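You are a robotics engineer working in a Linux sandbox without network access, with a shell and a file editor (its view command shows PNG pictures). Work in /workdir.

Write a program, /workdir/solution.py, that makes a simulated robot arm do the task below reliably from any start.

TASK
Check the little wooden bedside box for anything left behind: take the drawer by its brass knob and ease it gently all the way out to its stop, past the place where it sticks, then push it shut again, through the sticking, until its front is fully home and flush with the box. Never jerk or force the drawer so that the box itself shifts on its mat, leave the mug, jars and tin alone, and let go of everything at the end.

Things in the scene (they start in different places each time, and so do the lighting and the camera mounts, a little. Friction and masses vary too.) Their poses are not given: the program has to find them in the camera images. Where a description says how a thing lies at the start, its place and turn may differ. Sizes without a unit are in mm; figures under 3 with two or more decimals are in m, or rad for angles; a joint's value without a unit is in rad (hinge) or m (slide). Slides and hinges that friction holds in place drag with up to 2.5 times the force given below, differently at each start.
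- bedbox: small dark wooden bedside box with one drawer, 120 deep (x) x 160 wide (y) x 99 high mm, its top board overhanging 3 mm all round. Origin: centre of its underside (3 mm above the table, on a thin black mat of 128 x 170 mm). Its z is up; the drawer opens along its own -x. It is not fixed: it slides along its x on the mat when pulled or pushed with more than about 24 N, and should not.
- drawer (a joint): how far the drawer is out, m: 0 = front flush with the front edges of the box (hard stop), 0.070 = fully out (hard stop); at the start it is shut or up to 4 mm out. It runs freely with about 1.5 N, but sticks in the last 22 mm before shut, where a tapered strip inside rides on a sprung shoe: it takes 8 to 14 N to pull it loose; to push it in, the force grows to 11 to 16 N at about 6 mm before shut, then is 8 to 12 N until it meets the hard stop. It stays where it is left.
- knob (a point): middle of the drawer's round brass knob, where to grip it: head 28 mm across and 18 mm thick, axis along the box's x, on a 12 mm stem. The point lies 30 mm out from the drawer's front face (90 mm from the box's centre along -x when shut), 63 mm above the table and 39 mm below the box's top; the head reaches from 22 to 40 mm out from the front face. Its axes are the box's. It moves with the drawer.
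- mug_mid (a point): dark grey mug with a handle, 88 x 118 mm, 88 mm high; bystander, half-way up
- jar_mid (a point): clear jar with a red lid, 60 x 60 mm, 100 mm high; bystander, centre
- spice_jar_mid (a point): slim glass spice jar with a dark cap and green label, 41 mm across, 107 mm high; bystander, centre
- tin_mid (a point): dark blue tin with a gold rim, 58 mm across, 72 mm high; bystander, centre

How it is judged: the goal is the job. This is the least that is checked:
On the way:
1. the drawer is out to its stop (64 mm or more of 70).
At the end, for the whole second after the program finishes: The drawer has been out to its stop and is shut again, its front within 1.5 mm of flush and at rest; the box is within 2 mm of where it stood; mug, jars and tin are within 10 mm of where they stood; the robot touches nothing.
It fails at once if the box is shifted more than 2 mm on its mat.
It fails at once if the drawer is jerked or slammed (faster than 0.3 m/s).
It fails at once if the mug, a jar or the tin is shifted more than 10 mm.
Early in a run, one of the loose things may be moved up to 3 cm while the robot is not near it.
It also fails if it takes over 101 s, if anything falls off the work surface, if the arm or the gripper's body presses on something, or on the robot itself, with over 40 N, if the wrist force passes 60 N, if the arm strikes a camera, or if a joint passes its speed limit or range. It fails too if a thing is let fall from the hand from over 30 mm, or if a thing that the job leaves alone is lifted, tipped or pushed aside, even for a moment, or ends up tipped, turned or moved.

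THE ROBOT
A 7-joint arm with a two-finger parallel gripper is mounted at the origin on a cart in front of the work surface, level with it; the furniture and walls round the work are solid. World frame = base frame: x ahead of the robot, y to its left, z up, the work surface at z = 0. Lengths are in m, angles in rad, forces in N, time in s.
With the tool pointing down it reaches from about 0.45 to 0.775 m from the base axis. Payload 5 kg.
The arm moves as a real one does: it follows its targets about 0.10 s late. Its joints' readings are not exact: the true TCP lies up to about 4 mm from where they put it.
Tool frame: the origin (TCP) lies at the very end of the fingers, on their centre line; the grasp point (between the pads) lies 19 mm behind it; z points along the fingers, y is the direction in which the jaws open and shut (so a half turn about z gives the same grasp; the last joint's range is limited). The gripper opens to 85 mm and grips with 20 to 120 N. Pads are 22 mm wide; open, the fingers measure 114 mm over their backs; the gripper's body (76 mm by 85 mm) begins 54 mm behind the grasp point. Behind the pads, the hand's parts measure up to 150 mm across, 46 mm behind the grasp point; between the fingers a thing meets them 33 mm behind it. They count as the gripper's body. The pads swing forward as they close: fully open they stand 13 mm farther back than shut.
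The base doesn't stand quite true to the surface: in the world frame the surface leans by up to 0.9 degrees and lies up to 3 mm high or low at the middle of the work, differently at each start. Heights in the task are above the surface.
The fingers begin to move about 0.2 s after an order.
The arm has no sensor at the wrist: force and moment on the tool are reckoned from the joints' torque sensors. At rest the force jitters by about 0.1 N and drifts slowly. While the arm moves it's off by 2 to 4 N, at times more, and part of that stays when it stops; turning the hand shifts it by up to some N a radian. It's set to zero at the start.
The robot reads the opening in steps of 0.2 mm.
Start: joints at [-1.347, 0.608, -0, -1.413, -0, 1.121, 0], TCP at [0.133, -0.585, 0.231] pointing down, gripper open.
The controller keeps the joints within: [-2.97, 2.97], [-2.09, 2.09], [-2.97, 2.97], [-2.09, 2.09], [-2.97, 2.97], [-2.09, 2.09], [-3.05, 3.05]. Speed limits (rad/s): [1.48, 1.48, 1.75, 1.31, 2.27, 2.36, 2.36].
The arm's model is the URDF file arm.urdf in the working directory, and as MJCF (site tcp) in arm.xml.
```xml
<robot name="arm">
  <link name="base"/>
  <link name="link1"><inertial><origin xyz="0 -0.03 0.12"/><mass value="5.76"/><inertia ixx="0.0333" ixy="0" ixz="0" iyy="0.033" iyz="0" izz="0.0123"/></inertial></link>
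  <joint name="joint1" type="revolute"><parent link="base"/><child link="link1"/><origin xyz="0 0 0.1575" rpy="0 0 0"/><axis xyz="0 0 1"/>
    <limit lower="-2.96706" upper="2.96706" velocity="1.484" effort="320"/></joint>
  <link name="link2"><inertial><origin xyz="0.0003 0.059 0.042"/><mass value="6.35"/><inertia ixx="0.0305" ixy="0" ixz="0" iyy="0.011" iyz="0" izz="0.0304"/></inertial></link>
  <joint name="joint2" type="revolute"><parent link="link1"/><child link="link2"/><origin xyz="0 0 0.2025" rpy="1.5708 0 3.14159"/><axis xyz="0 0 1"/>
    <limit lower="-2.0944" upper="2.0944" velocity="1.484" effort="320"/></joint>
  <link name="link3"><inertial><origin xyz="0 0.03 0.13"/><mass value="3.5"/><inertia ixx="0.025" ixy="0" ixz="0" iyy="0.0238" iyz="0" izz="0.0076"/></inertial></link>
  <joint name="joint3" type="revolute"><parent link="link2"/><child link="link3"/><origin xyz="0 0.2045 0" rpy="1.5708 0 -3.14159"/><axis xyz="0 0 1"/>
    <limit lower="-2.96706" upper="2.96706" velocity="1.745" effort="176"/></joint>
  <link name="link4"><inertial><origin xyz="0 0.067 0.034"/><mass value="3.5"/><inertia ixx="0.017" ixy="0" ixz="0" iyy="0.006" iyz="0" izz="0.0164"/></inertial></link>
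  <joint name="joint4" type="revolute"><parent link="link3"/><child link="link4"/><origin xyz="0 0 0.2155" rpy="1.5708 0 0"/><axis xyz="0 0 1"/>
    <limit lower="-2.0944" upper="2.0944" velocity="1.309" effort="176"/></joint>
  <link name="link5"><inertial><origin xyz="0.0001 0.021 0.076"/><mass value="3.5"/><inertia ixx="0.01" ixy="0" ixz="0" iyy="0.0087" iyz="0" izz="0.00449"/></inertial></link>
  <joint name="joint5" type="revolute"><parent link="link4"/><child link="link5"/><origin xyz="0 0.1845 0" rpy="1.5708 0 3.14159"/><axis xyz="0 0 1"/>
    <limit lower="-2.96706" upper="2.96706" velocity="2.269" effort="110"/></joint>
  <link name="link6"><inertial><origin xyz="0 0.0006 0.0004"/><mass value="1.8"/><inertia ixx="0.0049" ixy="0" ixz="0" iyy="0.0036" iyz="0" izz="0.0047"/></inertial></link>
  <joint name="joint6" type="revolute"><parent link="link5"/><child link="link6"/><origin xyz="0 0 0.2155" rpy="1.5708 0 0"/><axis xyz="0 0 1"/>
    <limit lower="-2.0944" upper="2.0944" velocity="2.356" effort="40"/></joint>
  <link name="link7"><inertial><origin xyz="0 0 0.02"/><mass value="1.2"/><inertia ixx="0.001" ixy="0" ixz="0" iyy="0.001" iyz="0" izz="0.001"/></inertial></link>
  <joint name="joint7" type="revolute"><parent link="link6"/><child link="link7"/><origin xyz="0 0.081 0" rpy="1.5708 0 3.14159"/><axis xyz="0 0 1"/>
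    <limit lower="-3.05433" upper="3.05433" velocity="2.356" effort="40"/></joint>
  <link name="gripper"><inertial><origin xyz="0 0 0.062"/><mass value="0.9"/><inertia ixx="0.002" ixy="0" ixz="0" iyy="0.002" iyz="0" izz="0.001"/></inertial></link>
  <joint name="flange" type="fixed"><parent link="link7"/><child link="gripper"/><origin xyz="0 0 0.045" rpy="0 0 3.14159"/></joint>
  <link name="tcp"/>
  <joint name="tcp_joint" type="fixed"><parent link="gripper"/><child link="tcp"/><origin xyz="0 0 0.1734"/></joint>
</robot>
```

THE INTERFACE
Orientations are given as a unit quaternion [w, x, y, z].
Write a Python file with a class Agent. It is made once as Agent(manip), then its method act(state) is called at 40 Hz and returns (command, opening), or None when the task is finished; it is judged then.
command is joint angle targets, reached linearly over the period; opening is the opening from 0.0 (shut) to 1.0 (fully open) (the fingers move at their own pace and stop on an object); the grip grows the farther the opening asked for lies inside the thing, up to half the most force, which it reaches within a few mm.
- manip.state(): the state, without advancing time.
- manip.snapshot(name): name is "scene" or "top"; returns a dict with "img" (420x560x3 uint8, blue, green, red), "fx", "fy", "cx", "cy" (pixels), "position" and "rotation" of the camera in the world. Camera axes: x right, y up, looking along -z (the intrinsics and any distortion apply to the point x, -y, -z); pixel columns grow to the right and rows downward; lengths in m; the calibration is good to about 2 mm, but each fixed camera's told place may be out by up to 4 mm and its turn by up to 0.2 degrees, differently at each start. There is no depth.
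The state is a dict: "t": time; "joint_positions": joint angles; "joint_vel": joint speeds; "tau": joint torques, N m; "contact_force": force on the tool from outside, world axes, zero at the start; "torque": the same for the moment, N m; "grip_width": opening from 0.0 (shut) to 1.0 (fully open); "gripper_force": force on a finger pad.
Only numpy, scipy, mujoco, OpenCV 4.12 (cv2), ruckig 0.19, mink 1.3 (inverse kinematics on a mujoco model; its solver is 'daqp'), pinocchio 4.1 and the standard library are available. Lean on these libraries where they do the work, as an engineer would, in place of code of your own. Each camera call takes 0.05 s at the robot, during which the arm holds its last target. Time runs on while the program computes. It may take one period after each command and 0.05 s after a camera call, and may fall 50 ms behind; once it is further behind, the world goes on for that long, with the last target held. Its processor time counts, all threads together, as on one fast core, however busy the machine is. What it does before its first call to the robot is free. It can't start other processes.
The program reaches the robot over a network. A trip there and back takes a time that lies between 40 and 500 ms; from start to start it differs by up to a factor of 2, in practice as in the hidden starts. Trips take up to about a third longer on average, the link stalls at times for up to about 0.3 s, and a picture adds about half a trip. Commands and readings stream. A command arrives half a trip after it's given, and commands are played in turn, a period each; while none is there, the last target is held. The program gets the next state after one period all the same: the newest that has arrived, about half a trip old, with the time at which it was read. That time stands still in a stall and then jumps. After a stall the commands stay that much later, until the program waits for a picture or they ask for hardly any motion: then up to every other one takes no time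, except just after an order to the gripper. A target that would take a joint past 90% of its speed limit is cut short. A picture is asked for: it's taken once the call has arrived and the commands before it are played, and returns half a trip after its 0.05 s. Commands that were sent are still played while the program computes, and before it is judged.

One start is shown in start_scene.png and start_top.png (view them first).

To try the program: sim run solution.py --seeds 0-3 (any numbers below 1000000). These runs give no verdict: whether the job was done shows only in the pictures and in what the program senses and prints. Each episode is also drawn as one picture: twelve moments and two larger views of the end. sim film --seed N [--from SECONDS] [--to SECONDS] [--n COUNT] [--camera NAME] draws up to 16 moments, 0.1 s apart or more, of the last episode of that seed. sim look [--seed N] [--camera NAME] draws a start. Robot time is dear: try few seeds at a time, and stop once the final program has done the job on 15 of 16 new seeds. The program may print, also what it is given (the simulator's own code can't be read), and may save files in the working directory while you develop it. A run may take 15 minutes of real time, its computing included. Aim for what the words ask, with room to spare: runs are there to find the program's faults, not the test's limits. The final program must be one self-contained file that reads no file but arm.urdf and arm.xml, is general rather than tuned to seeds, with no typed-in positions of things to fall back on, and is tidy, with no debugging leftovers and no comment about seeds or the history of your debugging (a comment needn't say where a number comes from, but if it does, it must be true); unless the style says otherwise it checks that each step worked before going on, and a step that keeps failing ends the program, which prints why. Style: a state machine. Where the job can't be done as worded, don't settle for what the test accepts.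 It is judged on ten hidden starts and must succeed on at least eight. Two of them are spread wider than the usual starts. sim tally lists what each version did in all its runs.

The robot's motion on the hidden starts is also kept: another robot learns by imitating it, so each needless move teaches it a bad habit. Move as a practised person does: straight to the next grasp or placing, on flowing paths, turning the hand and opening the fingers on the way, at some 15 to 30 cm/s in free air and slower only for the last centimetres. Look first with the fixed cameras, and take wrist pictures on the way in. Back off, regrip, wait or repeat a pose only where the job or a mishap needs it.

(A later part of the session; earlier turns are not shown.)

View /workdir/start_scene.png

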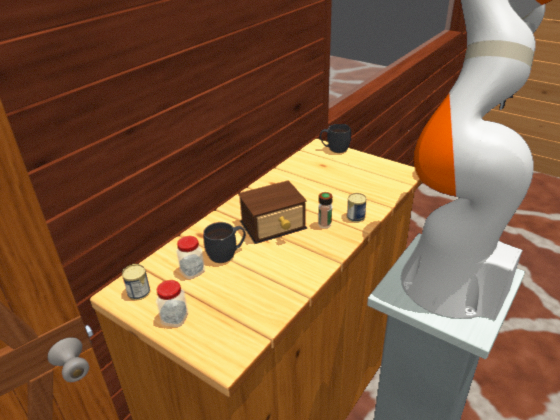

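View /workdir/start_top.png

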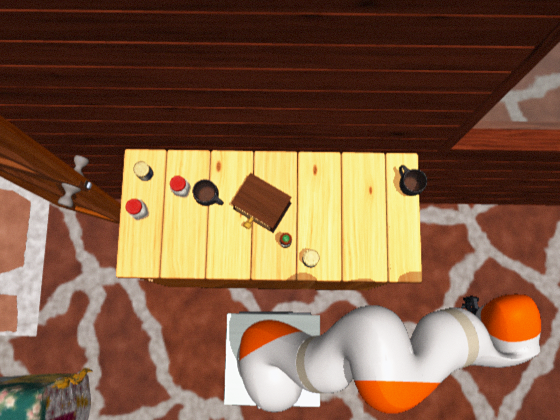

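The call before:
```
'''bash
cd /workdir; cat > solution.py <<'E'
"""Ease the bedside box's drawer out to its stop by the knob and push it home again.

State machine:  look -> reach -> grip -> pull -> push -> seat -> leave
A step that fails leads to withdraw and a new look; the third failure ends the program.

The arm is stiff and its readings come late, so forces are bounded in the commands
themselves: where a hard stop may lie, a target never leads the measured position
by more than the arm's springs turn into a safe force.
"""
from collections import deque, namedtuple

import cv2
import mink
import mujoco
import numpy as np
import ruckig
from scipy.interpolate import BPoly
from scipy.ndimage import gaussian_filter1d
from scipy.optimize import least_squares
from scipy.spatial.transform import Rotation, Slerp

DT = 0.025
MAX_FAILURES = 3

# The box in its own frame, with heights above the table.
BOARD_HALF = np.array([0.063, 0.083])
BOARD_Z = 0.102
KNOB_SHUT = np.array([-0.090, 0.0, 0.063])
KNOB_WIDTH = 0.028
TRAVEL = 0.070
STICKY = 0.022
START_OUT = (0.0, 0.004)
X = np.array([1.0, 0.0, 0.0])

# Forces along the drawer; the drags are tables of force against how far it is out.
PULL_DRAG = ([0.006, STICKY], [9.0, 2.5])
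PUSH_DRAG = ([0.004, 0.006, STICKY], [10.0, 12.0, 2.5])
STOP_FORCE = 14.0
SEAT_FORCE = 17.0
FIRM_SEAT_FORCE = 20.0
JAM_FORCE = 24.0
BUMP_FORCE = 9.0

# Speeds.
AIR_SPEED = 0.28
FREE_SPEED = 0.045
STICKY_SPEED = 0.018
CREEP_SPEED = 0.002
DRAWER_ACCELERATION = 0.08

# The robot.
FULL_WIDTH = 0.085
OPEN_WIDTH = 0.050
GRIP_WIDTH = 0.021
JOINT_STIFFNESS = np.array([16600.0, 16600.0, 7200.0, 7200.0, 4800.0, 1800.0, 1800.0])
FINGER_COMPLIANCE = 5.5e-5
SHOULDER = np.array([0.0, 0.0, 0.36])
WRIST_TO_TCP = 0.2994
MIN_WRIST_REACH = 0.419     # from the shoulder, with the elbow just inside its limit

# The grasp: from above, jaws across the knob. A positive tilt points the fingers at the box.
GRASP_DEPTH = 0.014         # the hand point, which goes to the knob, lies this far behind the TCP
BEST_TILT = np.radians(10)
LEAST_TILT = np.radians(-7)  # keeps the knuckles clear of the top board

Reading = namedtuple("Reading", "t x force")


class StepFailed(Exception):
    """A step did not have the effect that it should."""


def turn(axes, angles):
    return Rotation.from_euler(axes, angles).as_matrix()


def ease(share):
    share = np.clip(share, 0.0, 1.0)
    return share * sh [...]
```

```text
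seed 6: ran (25.06 s, 0.34 s of it while the program computed)
  peaks (forces smoothed over 0.04 s; joint_speed as a share of its limit): {'wrist_N': 18.87, 'joint_speed': 0.37}
    The drawer is home, 70.4 mm from its outer stop.
    Done.
seed 7: ran (26.53 s, 0.31 s of it while the program computed)
  peaks (forces smoothed over 0.04 s; joint_speed as a share of its limit): {'wrist_N': 13.99, 'joint_speed': 0.39}
    The drawer is home, 70.7 mm from its outer stop.
    Done.
seed 6 drawn, picture: /workdir/pics/film_23_6.png
seed 7 drawn, picture: /workdir/pics/film_23_7.png
2 run
[10. 10.] [-0.092  0.     0.063]
150 5.24 reach | 0.00 0.00 0.00 e0 | -19.74 -1.38 82.76 | 0.6 -0.6 0.1 | 50.0 49.9 0.0 | 0.94
157 5.41 reach | 0.00 0.00 0.00 e0 | -13.89 -0.21 56.86 | 0.4 1.2 0.1 | 50.0 49.9 0.0 | 0.99
164 5.53 reach | 0.00 0.00 0.00 e0 | -10.57 -0.04 42.92 | -0.3 -0.4 0.6 | 50.0 49.9 0.0 | 1.07
171 5.72 reach | 0.00 0.00 0.00 e0 | -5.97 0.02 24.01 | 0.0 0.8 0.1 | 48.8 49.9 0.0 | 1.05
178 5.91 reach | 0.00 0.00 0.00 e0 | -2.46 0.01 9.83 | 0.7 0.4 -0.3 | 44.4 49.9 0.0 | 0.90
185 6.08 grip | 0.00 0.00 0.00 e0 | -0.66 -0.00 2.42 | 0.3 0.5 0.3 | 41.2 49.9 0.0 | 1.00
192 6.28 grip | 0.00 0.00 0.00 e0 | -0.05 -0.01 0.07 | 0.0 0.1 0.2 | 41.2 49.9 0.0 | 1.00
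199 6.42 grip | 0.00 0.00 0.00 e0 | -0.00 0.00 0.00 | -0.0 -0.0 -0.0 | 41.2 49.2 0.0 | 0.98
206 6.62 grip | 0.00 0.00 0.00 e0 | -0.01 -0.00 -0.00 | 0.0 0.0 -0.0 | 40.9 44.3 0.0 | 0.99
213 6.79 grip | 0.00 0.00 0.00 e0 | -0.00 0.00 -0.00 | 0.0 0.0 0.1 | 39.7 41.3 0.0 | 0.98
220 6.93 grip | 0.00 0.00 0.00 e0 | -0.00 -0.00 -0.00 | 0.0 0.0 0.0 | 38.4 41.3 0.0 | 0.97
227 7.11 grip | 0.00 0.00 0.00 e0 | -0.00 0.00 -0.00 | -0.0 0.0 0.0 | 37.3 41.3 0.0 | 0.98
234 7.30 grip | 0.00 0.00 0.00 e0 | -0.00 -0.00 -0.00 | -0.0 -0.0 0.0 | 37.0 41.0 0.0 | 0.98
241 7.46 grip | 0.00 0.00 0.00 e0 | -0.00 0.00 -0.00 | 0.0 -0.0 -0.0 | 36.0 40.0 0.0 | 0.98
248 7.67 grip | 0.00 0.00 0.00 e0 | -0.00 0.00 -0.00 | 0.0 0.0 -0.0 | 34.8 38.4 0.0 | 0.98
255 7.84 grip | 0.00 0.00 0.00 e0 | 0.01 -0.00 0.01 | -0.1 0.0 0.0 | 33.5 37.4 0.0 | 0.97
262 8.03 grip | 0.00 0.00 0.00 e0 | 0.00 0.00 0.00 | -0.0 0.0 0.0 | 33.0 36.9 0.0 | 0.98
269 8.18 grip | 0.00 0.00 0.00 e0 | 0.00 -0.00 0.00 | -0.0 -0.0 0.0 | 32.2 36.1 0.0 | 0.98
276 8.30 grip | 0.00 0.00 0.00 e0 | 0.00 0.00 -0.00 | -0.0 0.0 -0.0 | 31.3 35.2 0.0 | 0.98
283 8.54 grip | 0.00 0.00 0.00 e0 | -0.00 -0.00 -0.00 | 0.0 -0.0 -0.0 | 30.1 33.5 0.0 | 0.99
290 8.74 grip | 0.00 0.00 0.00 e0 | 0.00 -0.01 0.00 | -0.0 -0.3 0.1 | 29.0 33.0 0.2 | 0.99
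297 8.87 grip | 0.00 -0.30 0.00 e0 | 0.00 -0.09 0.01 | -0.3 -2.4 1.1 | 28.3 32.4 1.0 | 1.00
304 9.06 grip | 0.00 -2.40 0.00 e0 | 0.01 -0.36 0.03 | -0.8 -5.7 3.3 | 25.5 31.5 3.0 | 0.99
311 9.22 grip | 0.00 -2.42 0.00 e0 | 0.02 -0.67 0.07 | -1.5 -10.6 5.4 | 22.7 30.5 5.0 | 1.01
318 9.39 grip | 0.00 -2.42 0.00 e0 | 0.03 -1.06 0.12 | -1.8 -16.4 8.5 | 21.0 29.4 7.6 | 0.97
325 9.57 grip | 0.00 -2.42 0.00 e0 | 0.05 -1.86 0.10 | 0.1 -5.3 3.4 | 21.0 28.5 2.5 | 0.79
332 9.76 grip | 0.00 -2.42 0.00 e0 | 0.06 -2.55 0.18 | -3.1 -2.9 11.8 | 21.0 26.1 29.6 | 1.12
339 9.93 pull | -1.40 -2.46 0.07 e-5 | 0.11 -2.57 0.29 | -4.3 -3.0 14.2 | 21.0 25.3 58.6 | 1.24
346 10.14 pull | -4.50 -2.49 0.13 e-9 | 0.12 -2.58 0.30 | -4.3 -2.9 14.1 | 21.0 25.3 58.6 | 1.24
353 10.29 pull | -7.65 -2.51 0.17 e-8 | 0.12 -2.57 0.30 | -4.2 -2.9 14.1 | 21.0 25.3 58.6 | 1.24
360 10.43 pull | -10.80 -2.52 0.20 e-6 | 0.01 -2.56 0.31 | 1.0 -2.9 10.2 | 21.0 25.3 58.2 | 0.34
367 10.65 pull | -13.95 -2.53 0.24 e-5 | -2.71 -2.54 0.30 | 8.6 -2.0 5.2 | 21.0 25.3 58.8 | -0.97
374 10.83 pull | -17.10 -2.53 0.25 e-4 | -6.06 -2.53 0.31 | 7.3 -1.6 4.5 | 21.0 25.3 58.7 | -0.66
381 10.98 pull | -20.25 -2.53 0.27 e-3 | -8.60 -2.52 0.31 | 5.3 -1.8 4.4 | 21.0 25.3 58.9 | -0.44
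388 11.16 pull | -24.80 -2.52 0.28 e-2 | -11.71 -2.51 0.34 | 5.6 -1.2 3.8 | 21.0 25.3 58.8 | -0.40
395 11.37 pull | -31.78 -2.52 0.30 e-2 | -15.43 -2.50 0.36 | 5.0 -1.3 3.3 | 21.0 25.3 58.7 | -0.20
402 11.50 pull | -39.65 -2.51 0.32 e-2 | -17.81 -2.48 0.38 | 4.6 -0.5 2.9 | 21.0 25.3 58.7 | -0.09
409 11.66 pull | -47.53 -2.50 0.34 e-2 | -20.79 -2.48 0.39 | 4.6 -1.0 2.1 | 21.0 25.3 58.7 | -0.07
416 11.89 pull | -55.34 -2.49 0.35 e-2 | -27.98 -2.44 0.40 | 3.4 0.0 1.5 | 21.0 25.3 58.7 | 0.11
423 12.05 pull | -61.39 -2.47 0.37 e-2 | -34.85 -2.40 0.41 | 3.3 1.1 1.8 | 21.0 25.3 58.7 | 0.14
430 12.20 pull | -64.90 -2.45 0.38 e-2 | -41.59 -2.37 0.42 | 3.3 0.0 1.0 | 21.0 25.3 58.7 | 0.09
437 12.40 pull | -65.86 -2.42 0.39 e-2 | -50.60 -2.33 0.44 | 3.2 0.7 2.8 | 21.0 25.3 58.7 | 0.27
444 12.56 pull | -66.21 -2.39 0.40 e-2 | -57.26 -2.29 0.44 | 4.8 1.7 2.3 | 21.0 25.3 58.7 | -0.06
451 12.76 pull | -66.49 -2.36 0.42 e-2 | -62.20 -2.26 0.45 | 4.8 1.6 0.8 | 21.0 25.3 58.7 | -0.15
458 12.94 pull | -66.54 -2.33 0.43 e-2 | -65.11 -2.23 0.48 | 3.9 3.0 1.3 | 21.0 25.3 58.8 | -0.05
465 13.12 pull | -66.69 -2.30 0.44 e-2 | -66.03 -2.21 0.49 | 3.8 1.8 0.4 | 21.0 25.3 58.8 | -0.04
472 13.18 pull | -66.95 -2.28 0.46 e-2 | -66.19 -2.21 0.49 | 4.1 1.9 0.3 | 21.0 25.3 58.8 | -0.08
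479 13.43 pull | -67.19 -2.26 0.46 e-2 | -66.44 -2.20 0.50 | 4.2 1.3 0.1 | 21.0 25.3 58.7 | -0.09
486 13.64 pull | -67.35 -2.24 0.47 e-2 | -66.59 -2.19 0.50 | 4.5 0.6 -0.2 | 21.0 25.3 58.7 | -0.09
493 13.78 pull | -67.58 -2.22 0.48 e-2 | -66.83 -2.18 0.51 | 4.4 0.3 -0.3 | 21.0 25.3 58.7 | -0.08
500 13.93 pull | -67.82 -2.21 0.49 e-2 | -67.07 -2.17 0.51 | 4.4 -0.1 -0.7 | 21.0 25.3 58.7 | -0.08
507 14.10 pull | -67.98 -2.20 0.49 e-2 | -67.18 -2.16 0.51 | 4.3 -0.1 -0.7 | 21.0 25.3 58.7 | -0.08
514 14.32 pull | -68.14 -2.19 0.50 e-2 | -67.43 -2.16 0.51 | 4.4 -0.0 -0.9 | 21.0 25.3 58.8 | -0.06
521 14.52 pull | -68.44 -2.18 0.50 e-2 | -67.72 -2.15 0.51 | 4.3 -0.2 -1.0 | 21.0 25.3 58.8 | -0.02
528 14.59 pull | -68.65 -2.18 0.51 e-2 | -67.84 -2.16 0.51 | 4.1 -0.1 -0.9 | 21.0 25.3 58.8 | 0.03
535 14.87 pull | -68.78 -2.17 0.51 e-2 | -68.14 -2.15 0.52 | 4.0 -0.4 -0.4 | 21.0 25.3 58.8 | 0.09
542 14.97 pull | -69.01 -2.16 0.51 e-2 | -68.21 -2.16 0.52 | 4.1 -0.2 -0.5 | 21.0 25.3 58.8 | 0.08
549 15.13 pull | -69.09 -2.16 0.51 e-2 | -68.32 -2.15 0.52 | 4.3 -0.1 -0.5 | 21.0 25.3 58.8 | 0.05
556 15.38 pull | -69.43 -2.15 0.52 e-2 | -68.80 -2.14 0.53 | 4.5 -0.2 -0.3 | 21.0 25.3 58.8 | 0.04
563 15.53 pull | -69.73 -2.15 0.52 e-2 | -68.97 -2.13 0.53 | 4.5 -0.3 -0.4 | 21.0 25.3 58.8 | 0.03
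570 15.60 pull | -69.82 -2.15 0.52 e-2 | -69.01 -2.14 0.53 | 4.4 -0.3 -0.6 | 21.0 25.3 58.8 | 0.05
577 15.82 pull | -69.98 -2.14 0.52 e-2 | -69.25 -2.12 0.53 | 4.8 0.0 -0.7 | 21.0 25.3 58.8 | -0.02
584 16.02 pull | -70.31 -2.14 0.52 e-2 | -69.59 -2.13 0.53 | 6.0 -0.3 -2.1 | 21.0 25.3 58.9 | -0.26
591 16.22 pull | -70.45 -2.14 0.53 e-2 | -69.63 -2.13 0.56 | 7.9 -0.5 -4.6 | 21.0 25.3 59.0 | -0.54
598 16.32 pull | -70.48 -2.13 0.54 e-2 | -69.64 -2.12 0.57 | 8.7 -0.5 -5.4 | 21.0 25.3 59.1 | -0.65
605 16.58 push | -69.41 -2.13 0.55 e2 | -69.72 -2.12 0.60 | 13.0 -0.7 -10.3 | 21.0 25.3 59.4 | -1.36
612 16.77 push | -65.88 -2.13 0.57 e2 | -69.76 -2.12 0.63 | 16.0 -1.1 -13.5 | 21.0 25.3 59.6 | -1.84
619 16.96 push | -59.90 -2.12 0.59 e2 | -69.78 -2.12 0.64 | 16.4 -1.2 -14.7 | 21.0 25.3 59.7 | -1.90
626 17.05 push | -52.11 -2.13 0.60 e2 | -69.67 -2.15 0.63 | 10.5 -1.3 -10.6 | 21.0 25.3 60.2 | -0.85
633 17.30 push | -44.24 -2.14 0.60 e2 | -66.80 -2.18 0.58 | -2.3 -1.4 -2.6 | 21.0 25.3 61.3 | 1.28
640 17.43 push | -36.36 -2.15 0.59 e2 | -65.04 -2.19 0.58 | -2.4 -1.0 -2.0 | 21.0 25.3 61.3 | 1.39
647 17.65 push | -28.70 -2.16 0.58 e2 | -58.90 -2.22 0.57 | -4.6 -1.9 -2.8 | 21.0 25.3 61.3 | 1.61
654 17.82 push | -23.12 -2.18 0.58 e2 | -51.57 -2.26 0.57 | -3.9 -3.1 -3.0 | 21.0 25.3 61.3 | 1.54
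661 18.02 push | -19.70 -2.21 0.58 e3 | -42.58 -2.30 0.56 | -4.5 -3.4 -3.1 | 21.0 25.3 61.3 | 1.65
668 18.13 push | -16.55 -2.24 0.57 e5 | -37.34 -2.34 0.55 | -4.5 -3.8 -2.1 | 21.0 25.3 61.3 | 1.73
675 18.32 push | -13.40 -2.27 0.56 e7 | -29.33 -2.38 0.54 | -4.1 -4.2 -1.3 | 21.0 25.3 61.3 | 1.76
682 18.52 push | -10.25 -2.30 0.56 e9 | -22.98 -2.41 0.54 | -3.4 -4.2 -2.1 | 21.0 25.3 61.2 | 1.60
689 18.65 push | -7.10 -2.34 0.55 e11 | -20.25 -2.44 0.54 | -4.4 -4.2 -3.2 | 21.0 25.3 61.2 | 1.73
696 18.88 push | -3.95 -2.36 0.55 e11 | -16.13 -2.46 0.55 | -6.1 -4.8 -4.0 | 21.0 25.3 61.2 | 2.00
703 19.06 push | -1.61 -2.39 0.55 e10 | -12.81 -2.48 0.56 | -7.9 -3.3 -3.1 | 21.0 25.3 61.3 | 2.39
710 19.20 push | -0.48 -2.41 0.56 e10 | -10.24 -2.49 0.56 | -8.1 -2.5 -2.5 | 21.0 25.3 61.3 | 2.51
717 19.42 push | 0.05 -2.44 0.56 e10 | -6.26 -2.51 0.58 | -9.7 -2.8 -2.2 | 21.0 25.3 61.3 | 2.91
724 19.57 seat | 0.05 -2.46 0.56 e14 | -3.60 -2.53 0.57 | -8.4 -3.4 -3.2 | 21.0 25.3 61.2 | 2.61
731 19.73 seat | 0.05 -2.48 0.56 e17 | -1.57 -2.55 0.57 | -7.9 -3.6 -3.3 | 21.0 25.3 61.2 | 2.53
738 19.84 seat | 0.05 -2.50 0.57 e17 | -0.67 -2.55 0.57 | -7.7 -3.1 -3.1 | 21.0 25.3 61.2 | 2.58
745 20.11 seat | 0.05 -2.51 0.57 e17 | 0.32 -2.57 0.61 | -8.5 -1.9 -5.4 | 21.0 25.3 60.9 | 2.76
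752 20.15 seat | 0.13 -2.53 0.59 e17 | 0.43 -2.58 0.63 | -7.2 -1.6 -7.4 | 21.0 25.3 60.7 | 2.59
759 20.45 seat | 0.36 -2.54 0.60 e17 | 0.66 -2.58 0.66 | -8.0 -1.6 -9.4 | 21.0 25.3 60.5 | 2.83
766 20.59 seat | 0.37 -2.55 0.62 e17 | 0.67 -2.59 0.66 | -8.0 -1.5 -9.3 | 21.0 25.3 60.5 | 2.83
773 20.82 leave | 0.41 -2.56 0.63 e15 | 0.74 -2.60 0.67 | -8.6 -1.2 -9.6 | 50.0 25.3 60.4 | 2.96
780 20.99 leave | 0.41 -2.56 0.63 e1 | 0.76 -2.61 0.65 | -11.2 -1.2 -7.2 | 50.0 25.3 60.7 | 3.37
787 21.14 leave | 0.41 -2.56 0.63 e0 | 0.79 -2.61 0.66 | -10.7 -1.0 -7.8 | 50.0 25.3 60.7 | 3.29
794 21.33 leave | 0.41 -2.56 0.63 e0 | 0.73 -2.61 0.64 | -9.8 -1.1 -7.5 | 50.0 25.3 60.7 | 3.08
801 21.38 leave | 0.41 -2.56 0.63 e0 | 0.67 -2.61 0.62 | -8.0 -1.1 -6.7 | 50.0 25.3 60.7 | 2.72
808 21.55 leave | 0.41 -2.56 0.63 e0 | 0.56 -2.56 0.65 | -1.2 -0.6 -0.4 | 50.0 37.1 0.0 | 1.16
815 21.86 leave | 0.41 -2.56 0.63 e0 | 0.41 -2.56 0.63 | -0.7 -0.5 -0.6 | 50.0 49.9 0.0 | 1.06
822 22.04 leave | 0.41 -2.56 0.63 e0 | 0.41 -2.56 0.62 | -0.7 -0.6 -0.5 | 50.0 49.9 0.0 | 1.06
829 22.17 leave | 0.41 -2.56 0.63 e0 | 0.41 -2.56 0.63 | -0.8 -0.5 -0.5 | 50.0 49.9 0.0 | 1.07
836 22.38 leave | 0.41 -2.56 0.63 e0 | -0.09 -2.53 2.35 | -0.6 -1.1 -2.1 | 50.0 49.9 0.0 | 0.99
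843 22.52 leave | 0.41 -2.56 0.63 e0 | -2.05 -2.58 9.74 | -0.6 -0.7 -4.4 | 50.0 49.9 0.0 | 0.79
850 22.70 leave | 0.41 -2.56 0.63 e0 | -6.39 -2.55 27.72 | -0.2 -0.8 -3.5 | 50.0 49.9 0.0 | 0.77
[ -7.         -11.48591732] [-0.097  0.     0.063]
150 5.45 reach | 0.00 0.00 0.00 e0 | 44.26 -110.23 166.60 | 0.3 -0.1 -0.0 | 50.0 49.9 0.0 | -0.01
157 5.64 reach | 0.00 0.00 0.00 e0 | 19.52 -66.65 159.49 | 0.9 0.9 -0.2 | 50.0 49.9 0.0 | -0.08
164 5.83 reach | 0.00 0.00 0.00 e0 | -6.00 -29.81 145.90 | -0.7 -0.1 0.6 | 50.0 49.9 0.0 | 0.11
171 6.00 reach | 0.00 0.00 0.00 e0 | -20.43 -7.67 119.03 | -0.1 0.6 -0.0 | 50.0 49.9 0.0 | 0.10
178 6.15 reach | 0.00 0.00 0.00 e0 | -20.17 -1.54 90.98 | -0.2 0.1 -0.2 | 50.0 49.9 0.0 | 0.20
185 6.31 reach | 0.00 0.00 0.00 e0 | -15.54 -0.09 64.82 | -0.3 0.1 0.7 | 50.0 49.9 0.0 | 0.17
192 6.53 reach | 0.00 0.00 0.00 e0 | -9.00 0.17 36.33 | 1.0 -0.8 -0.0 | 50.0 49.9 0.0 | 0.05
199 6.67 reach | 0.00 0.00 0.00 e0 | -5.38 0.12 21.47 | 1.6 0.2 0.3 | 45.6 49.9 0.0 | -0.03
206 6.88 reach | 0.00 0.00 0.00 e0 | -1.97 0.05 7.82 | 1.0 -0.9 0.1 | 41.2 49.9 0.0 | 0.04
213 7.01 grip | 0.00 0.00 0.00 e0 | -0.68 -0.00 2.55 | 0.1 -0.2 -0.0 | 40.0 49.9 0.0 | 0.12
220 7.12 grip | 0.00 0.00 0.00 e0 | -0.16 -0.01 0.48 | 0.2 0.0 0.3 | 40.0 49.9 0.0 | 0.09
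227 7.33 grip | 0.00 0.00 0.00 e0 | -0.01 -0.00 0.01 | 0.0 0.1 0.1 | 40.0 49.5 0.0 | 0.10
234 7.58 grip | 0.00 0.00 0.00 e0 | 0.00 -0.00 0.00 | -0.0 0.0 0.0 | 39.8 43.4 0.0 | 0.11
241 7.68 grip | 0.00 0.00 0.00 e0 | -0.01 0.00 -0.00 | 0.0 -0.0 0.1 | 38.6 40.8 0.0 | 0.11
248 7.88 grip | 0.00 0.00 0.00 e0 | -0.01 -0.00 -0.01 | 0.0 -0.0 0.0 | 37.4 40.0 0.0 | 0.10
255 8.09 grip | 0.00 0.00 0.00 e0 | 0.00 -0.00 0.00 | 0.0 -0.0 -0.0 | 36.1 40.0 0.0 | 0.11
262 8.27 grip | 0.00 0.00 0.00 e0 | -0.00 0.00 -0.00 | -0.0 -0.0 0.0 | 36.0 40.0 0.0 | 0.12
269 8.42 grip | 0.00 0.00 0.00 e0 | -0.00 -0.00 -0.00 | 0.0 0.0 0.0 | 35.5 39.5 0.0 | 0.10
276 8.59 grip | 0.00 0.00 0.00 e0 | -0.01 0.00 -0.00 | 0.0 0.0 0.0 | 34.3 38.2 0.0 | 0.10
283 8.81 grip | 0.00 0.00 0.00 e0 | 0.00 0.00 0.00 | 0.0 0.0 -0.1 | 33.1 36.7 0.0 | 0.11
290 8.94 grip | 0.00 0.00 0.00 e0 | 0.00 0.00 0.00 | -0.0 -0.0 0.0 | 32.1 36.1 0.0 | 0.11
297 9.11 grip | 0.00 0.00 0.00 e0 | -0.00 -0.00 -0.00 | -0.0 0.0 0.0 | 31.9 35.9 0.0 | 0.10
304 9.30 grip | 0.00 0.00 0.00 e0 | 0.00 0.00 0.00 | -0.0 -0.0 0.1 | 31.1 35.0 0.0 | 0.11
311 9.46 grip | 0.00 0.00 0.00 e0 | 0.00 0.00 0.00 | 0.0 -0.0 0.0 | 30.0 33.9 0.0 | 0.11
318 9.68 grip | 0.00 0.00 0.00 e0 | 0.00 -0.00 0.00 | 0.0 -0.0 0.1 | 28.9 32.4 0.0 | 0.12
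325 9.82 grip | 0.00 0.00 0.00 e0 | 0.00 -0.00 0.00 | 0.0 0.0 0.0 | 27.8 31.7 0.0 | 0.12
332 10.00 grip | 0.00 0.00 0.00 e0 | 0.00 -0.00 -0.00 | -0.0 0.0 -0.0 | 27.7 31.7 0.0 | 0.12
339 10.21 grip | 0.00 0.00 0.00 e0 | -0.00 0.00 0.00 | -0.0 -0.0 -0.0 | 26.6 30.5 0.0 | 0.12
346 10.38 grip | 0.00 0.00 0.00 e0 | 0.00 0.01 -0.00 | 0.0 -0.0 -0.0 | 25.5 29.4 0.0 | 0.12
353 10.54 grip | 0.00 0.00 0.00 e0 | -0.00 -0.04 -0.00 | 0.1 -1.5 0.5 | 24.4 28.3 0.8 | 0.10
360 10.70 grip | 0.00 -0.23 0.00 e0 | -0.00 -0.19 0.00 | 0.6 -3.2 1.4 | 21.6 27.9 1.6 | 0.07
367 10.90 grip | 0.00 -0.23 0.00 e0 | 0.00 -0.24 0.01 | 0.8 -4.8 3.0 | 21.0 27.4 3.6 | 0.03
374 11.07 grip | 0.00 -0.23 0.00 e0 | 0.02 -0.29 0.06 | 0.4 -5.2 7.3 | 21.0 26.6 18.6 | 0.21
381 11.22 pull | -0.30 -0.24 0.01 e-2 | 0.03 -0.31 0.12 | -0.1 -5.1 10.2 | 21.0 26.1 34.1 | 0.38
388 11.37 pull | -2.70 -0.26 0.05 e-8 | 0.04 -0.36 0.17 | -0.4 -3.5 12.6 | 21.0 25.5 53.9 | 0.52
395 11.37 pull | -5.85 -0.29 0.08 e-8 | 0.04 -0.36 0.17 | -0.4 -3.5 12.6 | 21.0 25.5 53.9 | 0.52
402 11.72 pull | -9.00 -0.31 0.11 e-7 | 0.04 -0.36 0.18 | -0.1 -3.7 12.8 | 21.0 25.5 58.6 | 0.51
409 11.93 pull | -12.15 -0.32 0.13 e-6 | 0.02 -0.36 0.18 | 0.4 -3.6 12.6 | 21.0 25.5 58.6 | 0.41
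416 12.12 pull | -15.30 -0.32 0.14 e-5 | -1.02 -0.31 0.20 | 9.8 -2.4 7.5 | 21.0 25.5 58.3 | -1.41
423 12.30 pull | -18.45 -0.33 0.15 e-3 | -4.44 -0.35 0.15 | 9.0 -1.7 6.4 | 21.0 25.5 58.3 | -1.22
430 12.45 pull | -21.90 -0.33 0.15 e-2 | -7.14 -0.36 0.16 | 6.1 -1.1 4.8 | 21.0 25.5 58.4 | -0.81
437 12.63 pull | -27.50 -0.34 0.16 e-2 | -10.46 -0.34 0.16 | 6.1 0.9 2.5 | 21.0 25.5 58.5 | -0.78
444 12.81 pull | -35.15 -0.34 0.16 e-2 | -13.57 -0.33 0.16 | 5.8 1.0 0.9 | 21.0 25.5 58.6 | -0.74
451 12.97 pull | -43.03 -0.33 0.16 e-2 | -16.54 -0.32 0.16 | 4.1 1.4 -0.5 | 21.0 25.5 58.7 | -0.52
458 13.10 pull | -50.90 -0.33 0.16 e-2 | -18.75 -0.32 0.16 | 3.6 1.2 -1.1 | 21.0 25.3 58.8 | -0.44
465 13.22 pull | -58.14 -0.32 0.16 e-2 | -21.17 -0.31 0.16 | 4.1 0.8 -1.2 | 21.0 25.3 58.8 | -0.49
472 13.38 pull | -62.96 -0.32 0.16 e-2 | -25.41 -0.31 0.16 | 3.9 0.9 -1.3 | 21.0 25.3 58.8 | -0.46
479 13.62 pull | -65.18 -0.31 0.16 e-2 | -35.71 -0.27 0.20 | 3.8 1.3 1.6 | 21.0 25.3 59.1 | -0.47
486 13.79 pull | -65.57 -0.29 0.18 e-2 | -43.19 -0.24 0.23 | 4.0 1.6 4.6 | 21.0 25.3 59.4 | -0.46
493 14.03 pull | -65.92 -0.28 0.20 e-2 | -53.58 -0.22 0.25 | 4.9 2.0 4.3 | 21.0 25.3 59.5 | -0.54
500 14.20 pull | -66.23 -0.26 0.21 e-2 | -59.97 -0.20 0.25 | 2.5 0.5 3.8 | 21.0 25.3 59.4 | -0.31
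507 14.33 pull | -66.30 -0.24 0.22 e-2 | -63.20 -0.18 0.24 | 3.2 1.2 3.5 | 21.0 25.3 59.3 | -0.44
514 14.56 pull | -66.36 -0.22 0.22 e-2 | -65.40 -0.14 0.25 | 3.3 1.6 1.8 | 21.0 25.3 59.3 | -0.45
521 14.76 pull | -66.71 -0.20 0.23 e-2 | -66.07 -0.13 0.26 | 3.3 1.4 0.0 | 21.0 25.3 59.1 | -0.46
528 14.89 pull | -67.06 -0.18 0.24 e-2 | -66.23 -0.13 0.26 | 3.4 0.9 0.1 | 21.0 25.3 59.1 | -0.48
535 15.07 pull | -67.32 -0.17 0.25 e-2 | -66.29 -0.13 0.27 | 3.5 0.5 -0.0 | 21.0 25.3 59.1 | -0.49
542 15.22 pull | -67.44 -0.16 0.25 e-2 | -66.42 -0.12 0.27 | 3.6 0.1 -0.3 | 21.0 25.3 59.1 | -0.49
549 15.40 pull | -67.72 -0.15 0.25 e-2 | -66.77 -0.10 0.27 | 3.5 0.0 -0.8 | 21.0 25.3 59.0 | -0.53
556 15.57 pull | -68.01 -0.13 0.26 e-2 | -67.06 -0.10 0.27 | 3.2 -0.1 -0.7 | 21.0 25.3 59.0 | -0.51
563 15.77 pull | -68.33 -0.13 0.26 e-2 | -67.37 -0.10 0.27 | 3.2 -0.3 -1.0 | 21.0 25.3 59.0 | -0.52
570 15.97 pull | -68.48 -0.12 0.26 e-2 | -67.46 -0.11 0.27 | 3.4 -0.6 -0.9 | 21.0 25.3 59.0 | -0.53
577 16.14 pull | -68.70 -0.11 0.27 e-2 | -67.76 -0.09 0.27 | 3.1 -0.1 -1.6 | 21.0 25.3 58.9 | -0.53
584 16.31 pull | -69.02 -0.11 0.27 e-2 | -68.08 -0.09 0.27 | 3.3 0.0 -1.8 | 21.0 25.3 58.9 | -0.55
591 16.50 pull | -69.34 -0.10 0.27 e-2 | -68.38 -0.08 0.27 | 3.4 0.0 -2.0 | 21.0 25.3 58.9 | -0.57
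598 16.66 pull | -69.54 -0.10 0.27 e-2 | -68.53 -0.08 0.27 | 3.4 -0.1 -1.9 | 21.0 25.3 58.9 | -0.56
605 16.83 pull | -69.81 -0.09 0.27 e-2 | -68.91 -0.07 0.27 | 3.8 -0.0 -2.4 | 21.0 25.3 58.8 | -0.61
612 16.98 pull | -70.14 -0.09 0.27 e-2 | -69.17 -0.08 0.27 | 3.8 -0.3 -2.5 | 21.0 25.3 58.8 | -0.62
619 17.18 pull | -70.40 -0.08 0.27 e-2 | -69.44 -0.07 0.27 | 3.6 -0.2 -2.8 | 21.0 25.3 58.8 | -0.59
626 17.32 pull | -70.63 -0.08 0.27 e-2 | -69.65 -0.07 0.27 | 3.7 -0.3 -2.7 | 21.0 25.3 58.8 | -0.62
633 17.55 push | -70.70 -0.07 0.27 e-2 | -69.76 -0.05 0.27 | 8.1 -1.4 -4.0 | 21.0 25.3 58.8 | -1.51
640 17.73 push | -68.81 -0.07 0.27 e2 | -69.82 -0.04 0.27 | 10.6 -2.1 -5.0 | 21.0 25.3 58.8 | -2.03
647 17.87 push | -64.47 -0.06 0.27 e2 | -69.85 -0.03 0.28 | 12.1 -2.3 -5.7 | 21.0 25.3 58.8 | -2.33
654 18.03 push | -57.69 -0.05 0.27 e2 | -69.89 -0.03 0.28 | 13.4 -2.8 -5.9 | 21.0 25.3 58.9 | -2.63
661 18.21 push | -49.81 -0.06 0.28 e2 | -69.63 -0.10 0.29 | 2.3 -2.3 -3.4 | 21.0 25.3 59.0 | -0.40
668 18.35 push | -41.94 -0.07 0.28 e2 | -67.89 -0.11 0.29 | -1.2 -2.2 -0.3 | 21.0 25.3 59.2 | 0.24
675 18.54 push | -34.06 -0.08 0.28 e2 | -62.42 -0.12 0.31 | -2.8 -2.5 1.6 | 21.0 25.3 59.4 | 0.53
682 18.75 push | -26.83 -0.10 0.29 e2 | -53.75 -0.15 0.32 | -2.5 -3.0 3.0 | 21.0 25.3 59.5 | 0.60
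689 18.92 push | -22.02 -0.11 0.30 e2 | -46.87 -0.17 0.31 | -3.5 -3.4 1.6 | 21.0 25.3 59.4 | 0.69
696 19.03 push | -18.84 -0.13 0.30 e4 | -41.67 -0.19 0.30 | -2.1 -3.3 -1.0 | 21.0 25.3 59.2 | 0.57
703 19.15 push | -15.69 -0.15 0.30 e6 | -36.44 -0.21 0.28 | -1.7 -3.5 -2.3 | 21.0 25.3 59.1 | 0.53
710 19.38 push | -12.54 -0.17 0.29 e8 | -26.81 -0.24 0.25 | -3.0 -1.9 -4.0 | 21.0 25.3 58.9 | 0.67
717 19.66 push | -9.39 -0.19 0.28 e10 | -20.24 -0.27 0.26 | -4.6 -1.6 -5.0 | 21.0 25.3 59.0 | 0.92
724 19.83 push | -6.24 -0.22 0.28 e11 | -17.49 -0.28 0.27 | -4.7 -1.9 -4.7 | 21.0 25.3 59.0 | 1.06
731 20.00 push | -3.25 -0.23 0.28 e10 | -14.76 -0.29 0.28 | -6.6 -2.4 -2.8 | 21.0 25.3 59.1 | 1.41
738 20.15 push | -1.57 -0.25 0.28 e10 | -12.04 -0.29 0.29 | -7.5 -2.0 -1.6 | 21.0 25.3 59.2 | 1.65
745 20.29 push | -0.77 -0.26 0.28 e10 | -10.13 -0.31 0.30 | -7.6 -1.7 -1.3 | 21.0 25.3 59.3 | 1.74
752 20.52 seat | -0.51 -0.28 0.29 e12 | -6.34 -0.32 0.32 | -9.3 -2.6 0.5 | 21.0 25.3 59.3 | 2.05
759 20.71 seat | -0.51 -0.29 0.30 e15 | -3.10 -0.33 0.33 | -8.3 -2.8 1.3 | 21.0 25.3 59.4 | 1.82
766 20.84 seat | -0.51 -0.30 0.31 e17 | -1.66 -0.34 0.34 | -7.8 -2.3 1.5 | 21.0 25.3 59.5 | 1.71
773 21.02 seat | -0.51 -0.31 0.32 e17 | -0.61 -0.35 0.35 | -7.9 -2.0 1.0 | 21.0 25.3 59.4 | 1.74
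780 21.18 seat | -0.41 -0.32 0.33 e17 | -0.02 -0.33 0.38 | -7.8 -2.9 -0.4 | 21.0 25.3 59.2 | 1.64
787 21.38 seat | -0.06 -0.32 0.35 e17 | 0.42 -0.32 0.41 | -7.3 -3.0 -3.8 | 21.0 25.3 59.0 | 1.51
794 21.54 seat | 0.19 -0.32 0.36 e17 | 0.49 -0.34 0.41 | -7.1 -2.9 -4.1 | 21.0 25.3 59.0 | 1.47
801 21.64 seat | 0.19 -0.33 0.38 e17 | 0.49 -0.34 0.42 | -7.2 -2.9 -4.2 | 21.0 25.3 59.0 | 1.47
808 21.80 seat | 0.24 -0.33 0.39 e17 | 0.54 -0.34 0.42 | -8.1 -2.7 -4.1 | 21.0 25.3 59.1 | 1.65
815 22.02 seat | 0.55 -0.34 0.40 e17 | 0.93 -0.35 0.43 | -8.7 -2.2 -4.4 | 21.0 25.3 59.1 | 1.79
822 22.24 leave | 0.65 -0.34 0.40 e9 | 0.95 -0.36 0.43 | -9.4 -2.1 -4.4 | 50.0 25.3 59.1 | 1.95
829 22.38 leave | 0.65 -0.34 0.40 e0 | 0.95 -0.36 0.44 | -9.4 -2.1 -4.7 | 50.0 25.3 59.1 | 1.94
836 22.57 leave | 0.65 -0.34 0.40 e0 | 0.99 -0.36 0.43 | -11.1 -1.6 -4.1 | 50.0 25.3 59.1 | 2.27
843 22.78 leave | 0.65 -0.34 0.40 e0 | 0.96 -0.37 0.42 | -10.0 -1.0 -2.6 | 50.0 25.3 59.3 | 2.13
850 22.93 leave | 0.65 -0.34 0.40 e0 | 0.81 -0.30 0.37 | -0.9 0.0 -1.6 | 50.0 32.4 0.0 | 0.27
857 23.16 leave | 0.65 -0.34 0.40 e0 | 0.66 -0.36 0.40 | -0.7 0.3 -1.5 | 50.0 49.9 0.0 | 0.26
864 23.31 leave | 0.65 -0.34 0.40 e0 | 0.66 -0.33 0.40 | -0.6 0.2 -1.5 | 50.0 49.9 0.0 | 0.25
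871 23.48 leave | 0.65 -0.34 0.40 e0 | 0.65 -0.34 0.40 | -0.7 0.2 -1.6 | 50.0 49.9 0.0 | 0.26
878 23.66 leave | 0.65 -0.34 0.40 e0 | 0.63 -0.34 0.50 | -0.3 0.3 -1.9 | 50.0 49.9 0.0 | 0.22
885 23.83 leave | 0.65 -0.34 0.40 e0 | -0.02 -0.35 2.87 | 0.9 0.2 -3.6 | 50.0 49.9 0.0 | 0.12
892 24.02 leave | 0.65 -0.34 0.40 e0 | -3.17 -0.32 15.42 | -0.5 -1.1 -5.1 | 50.0 49.9 0.0 | 0.35
```

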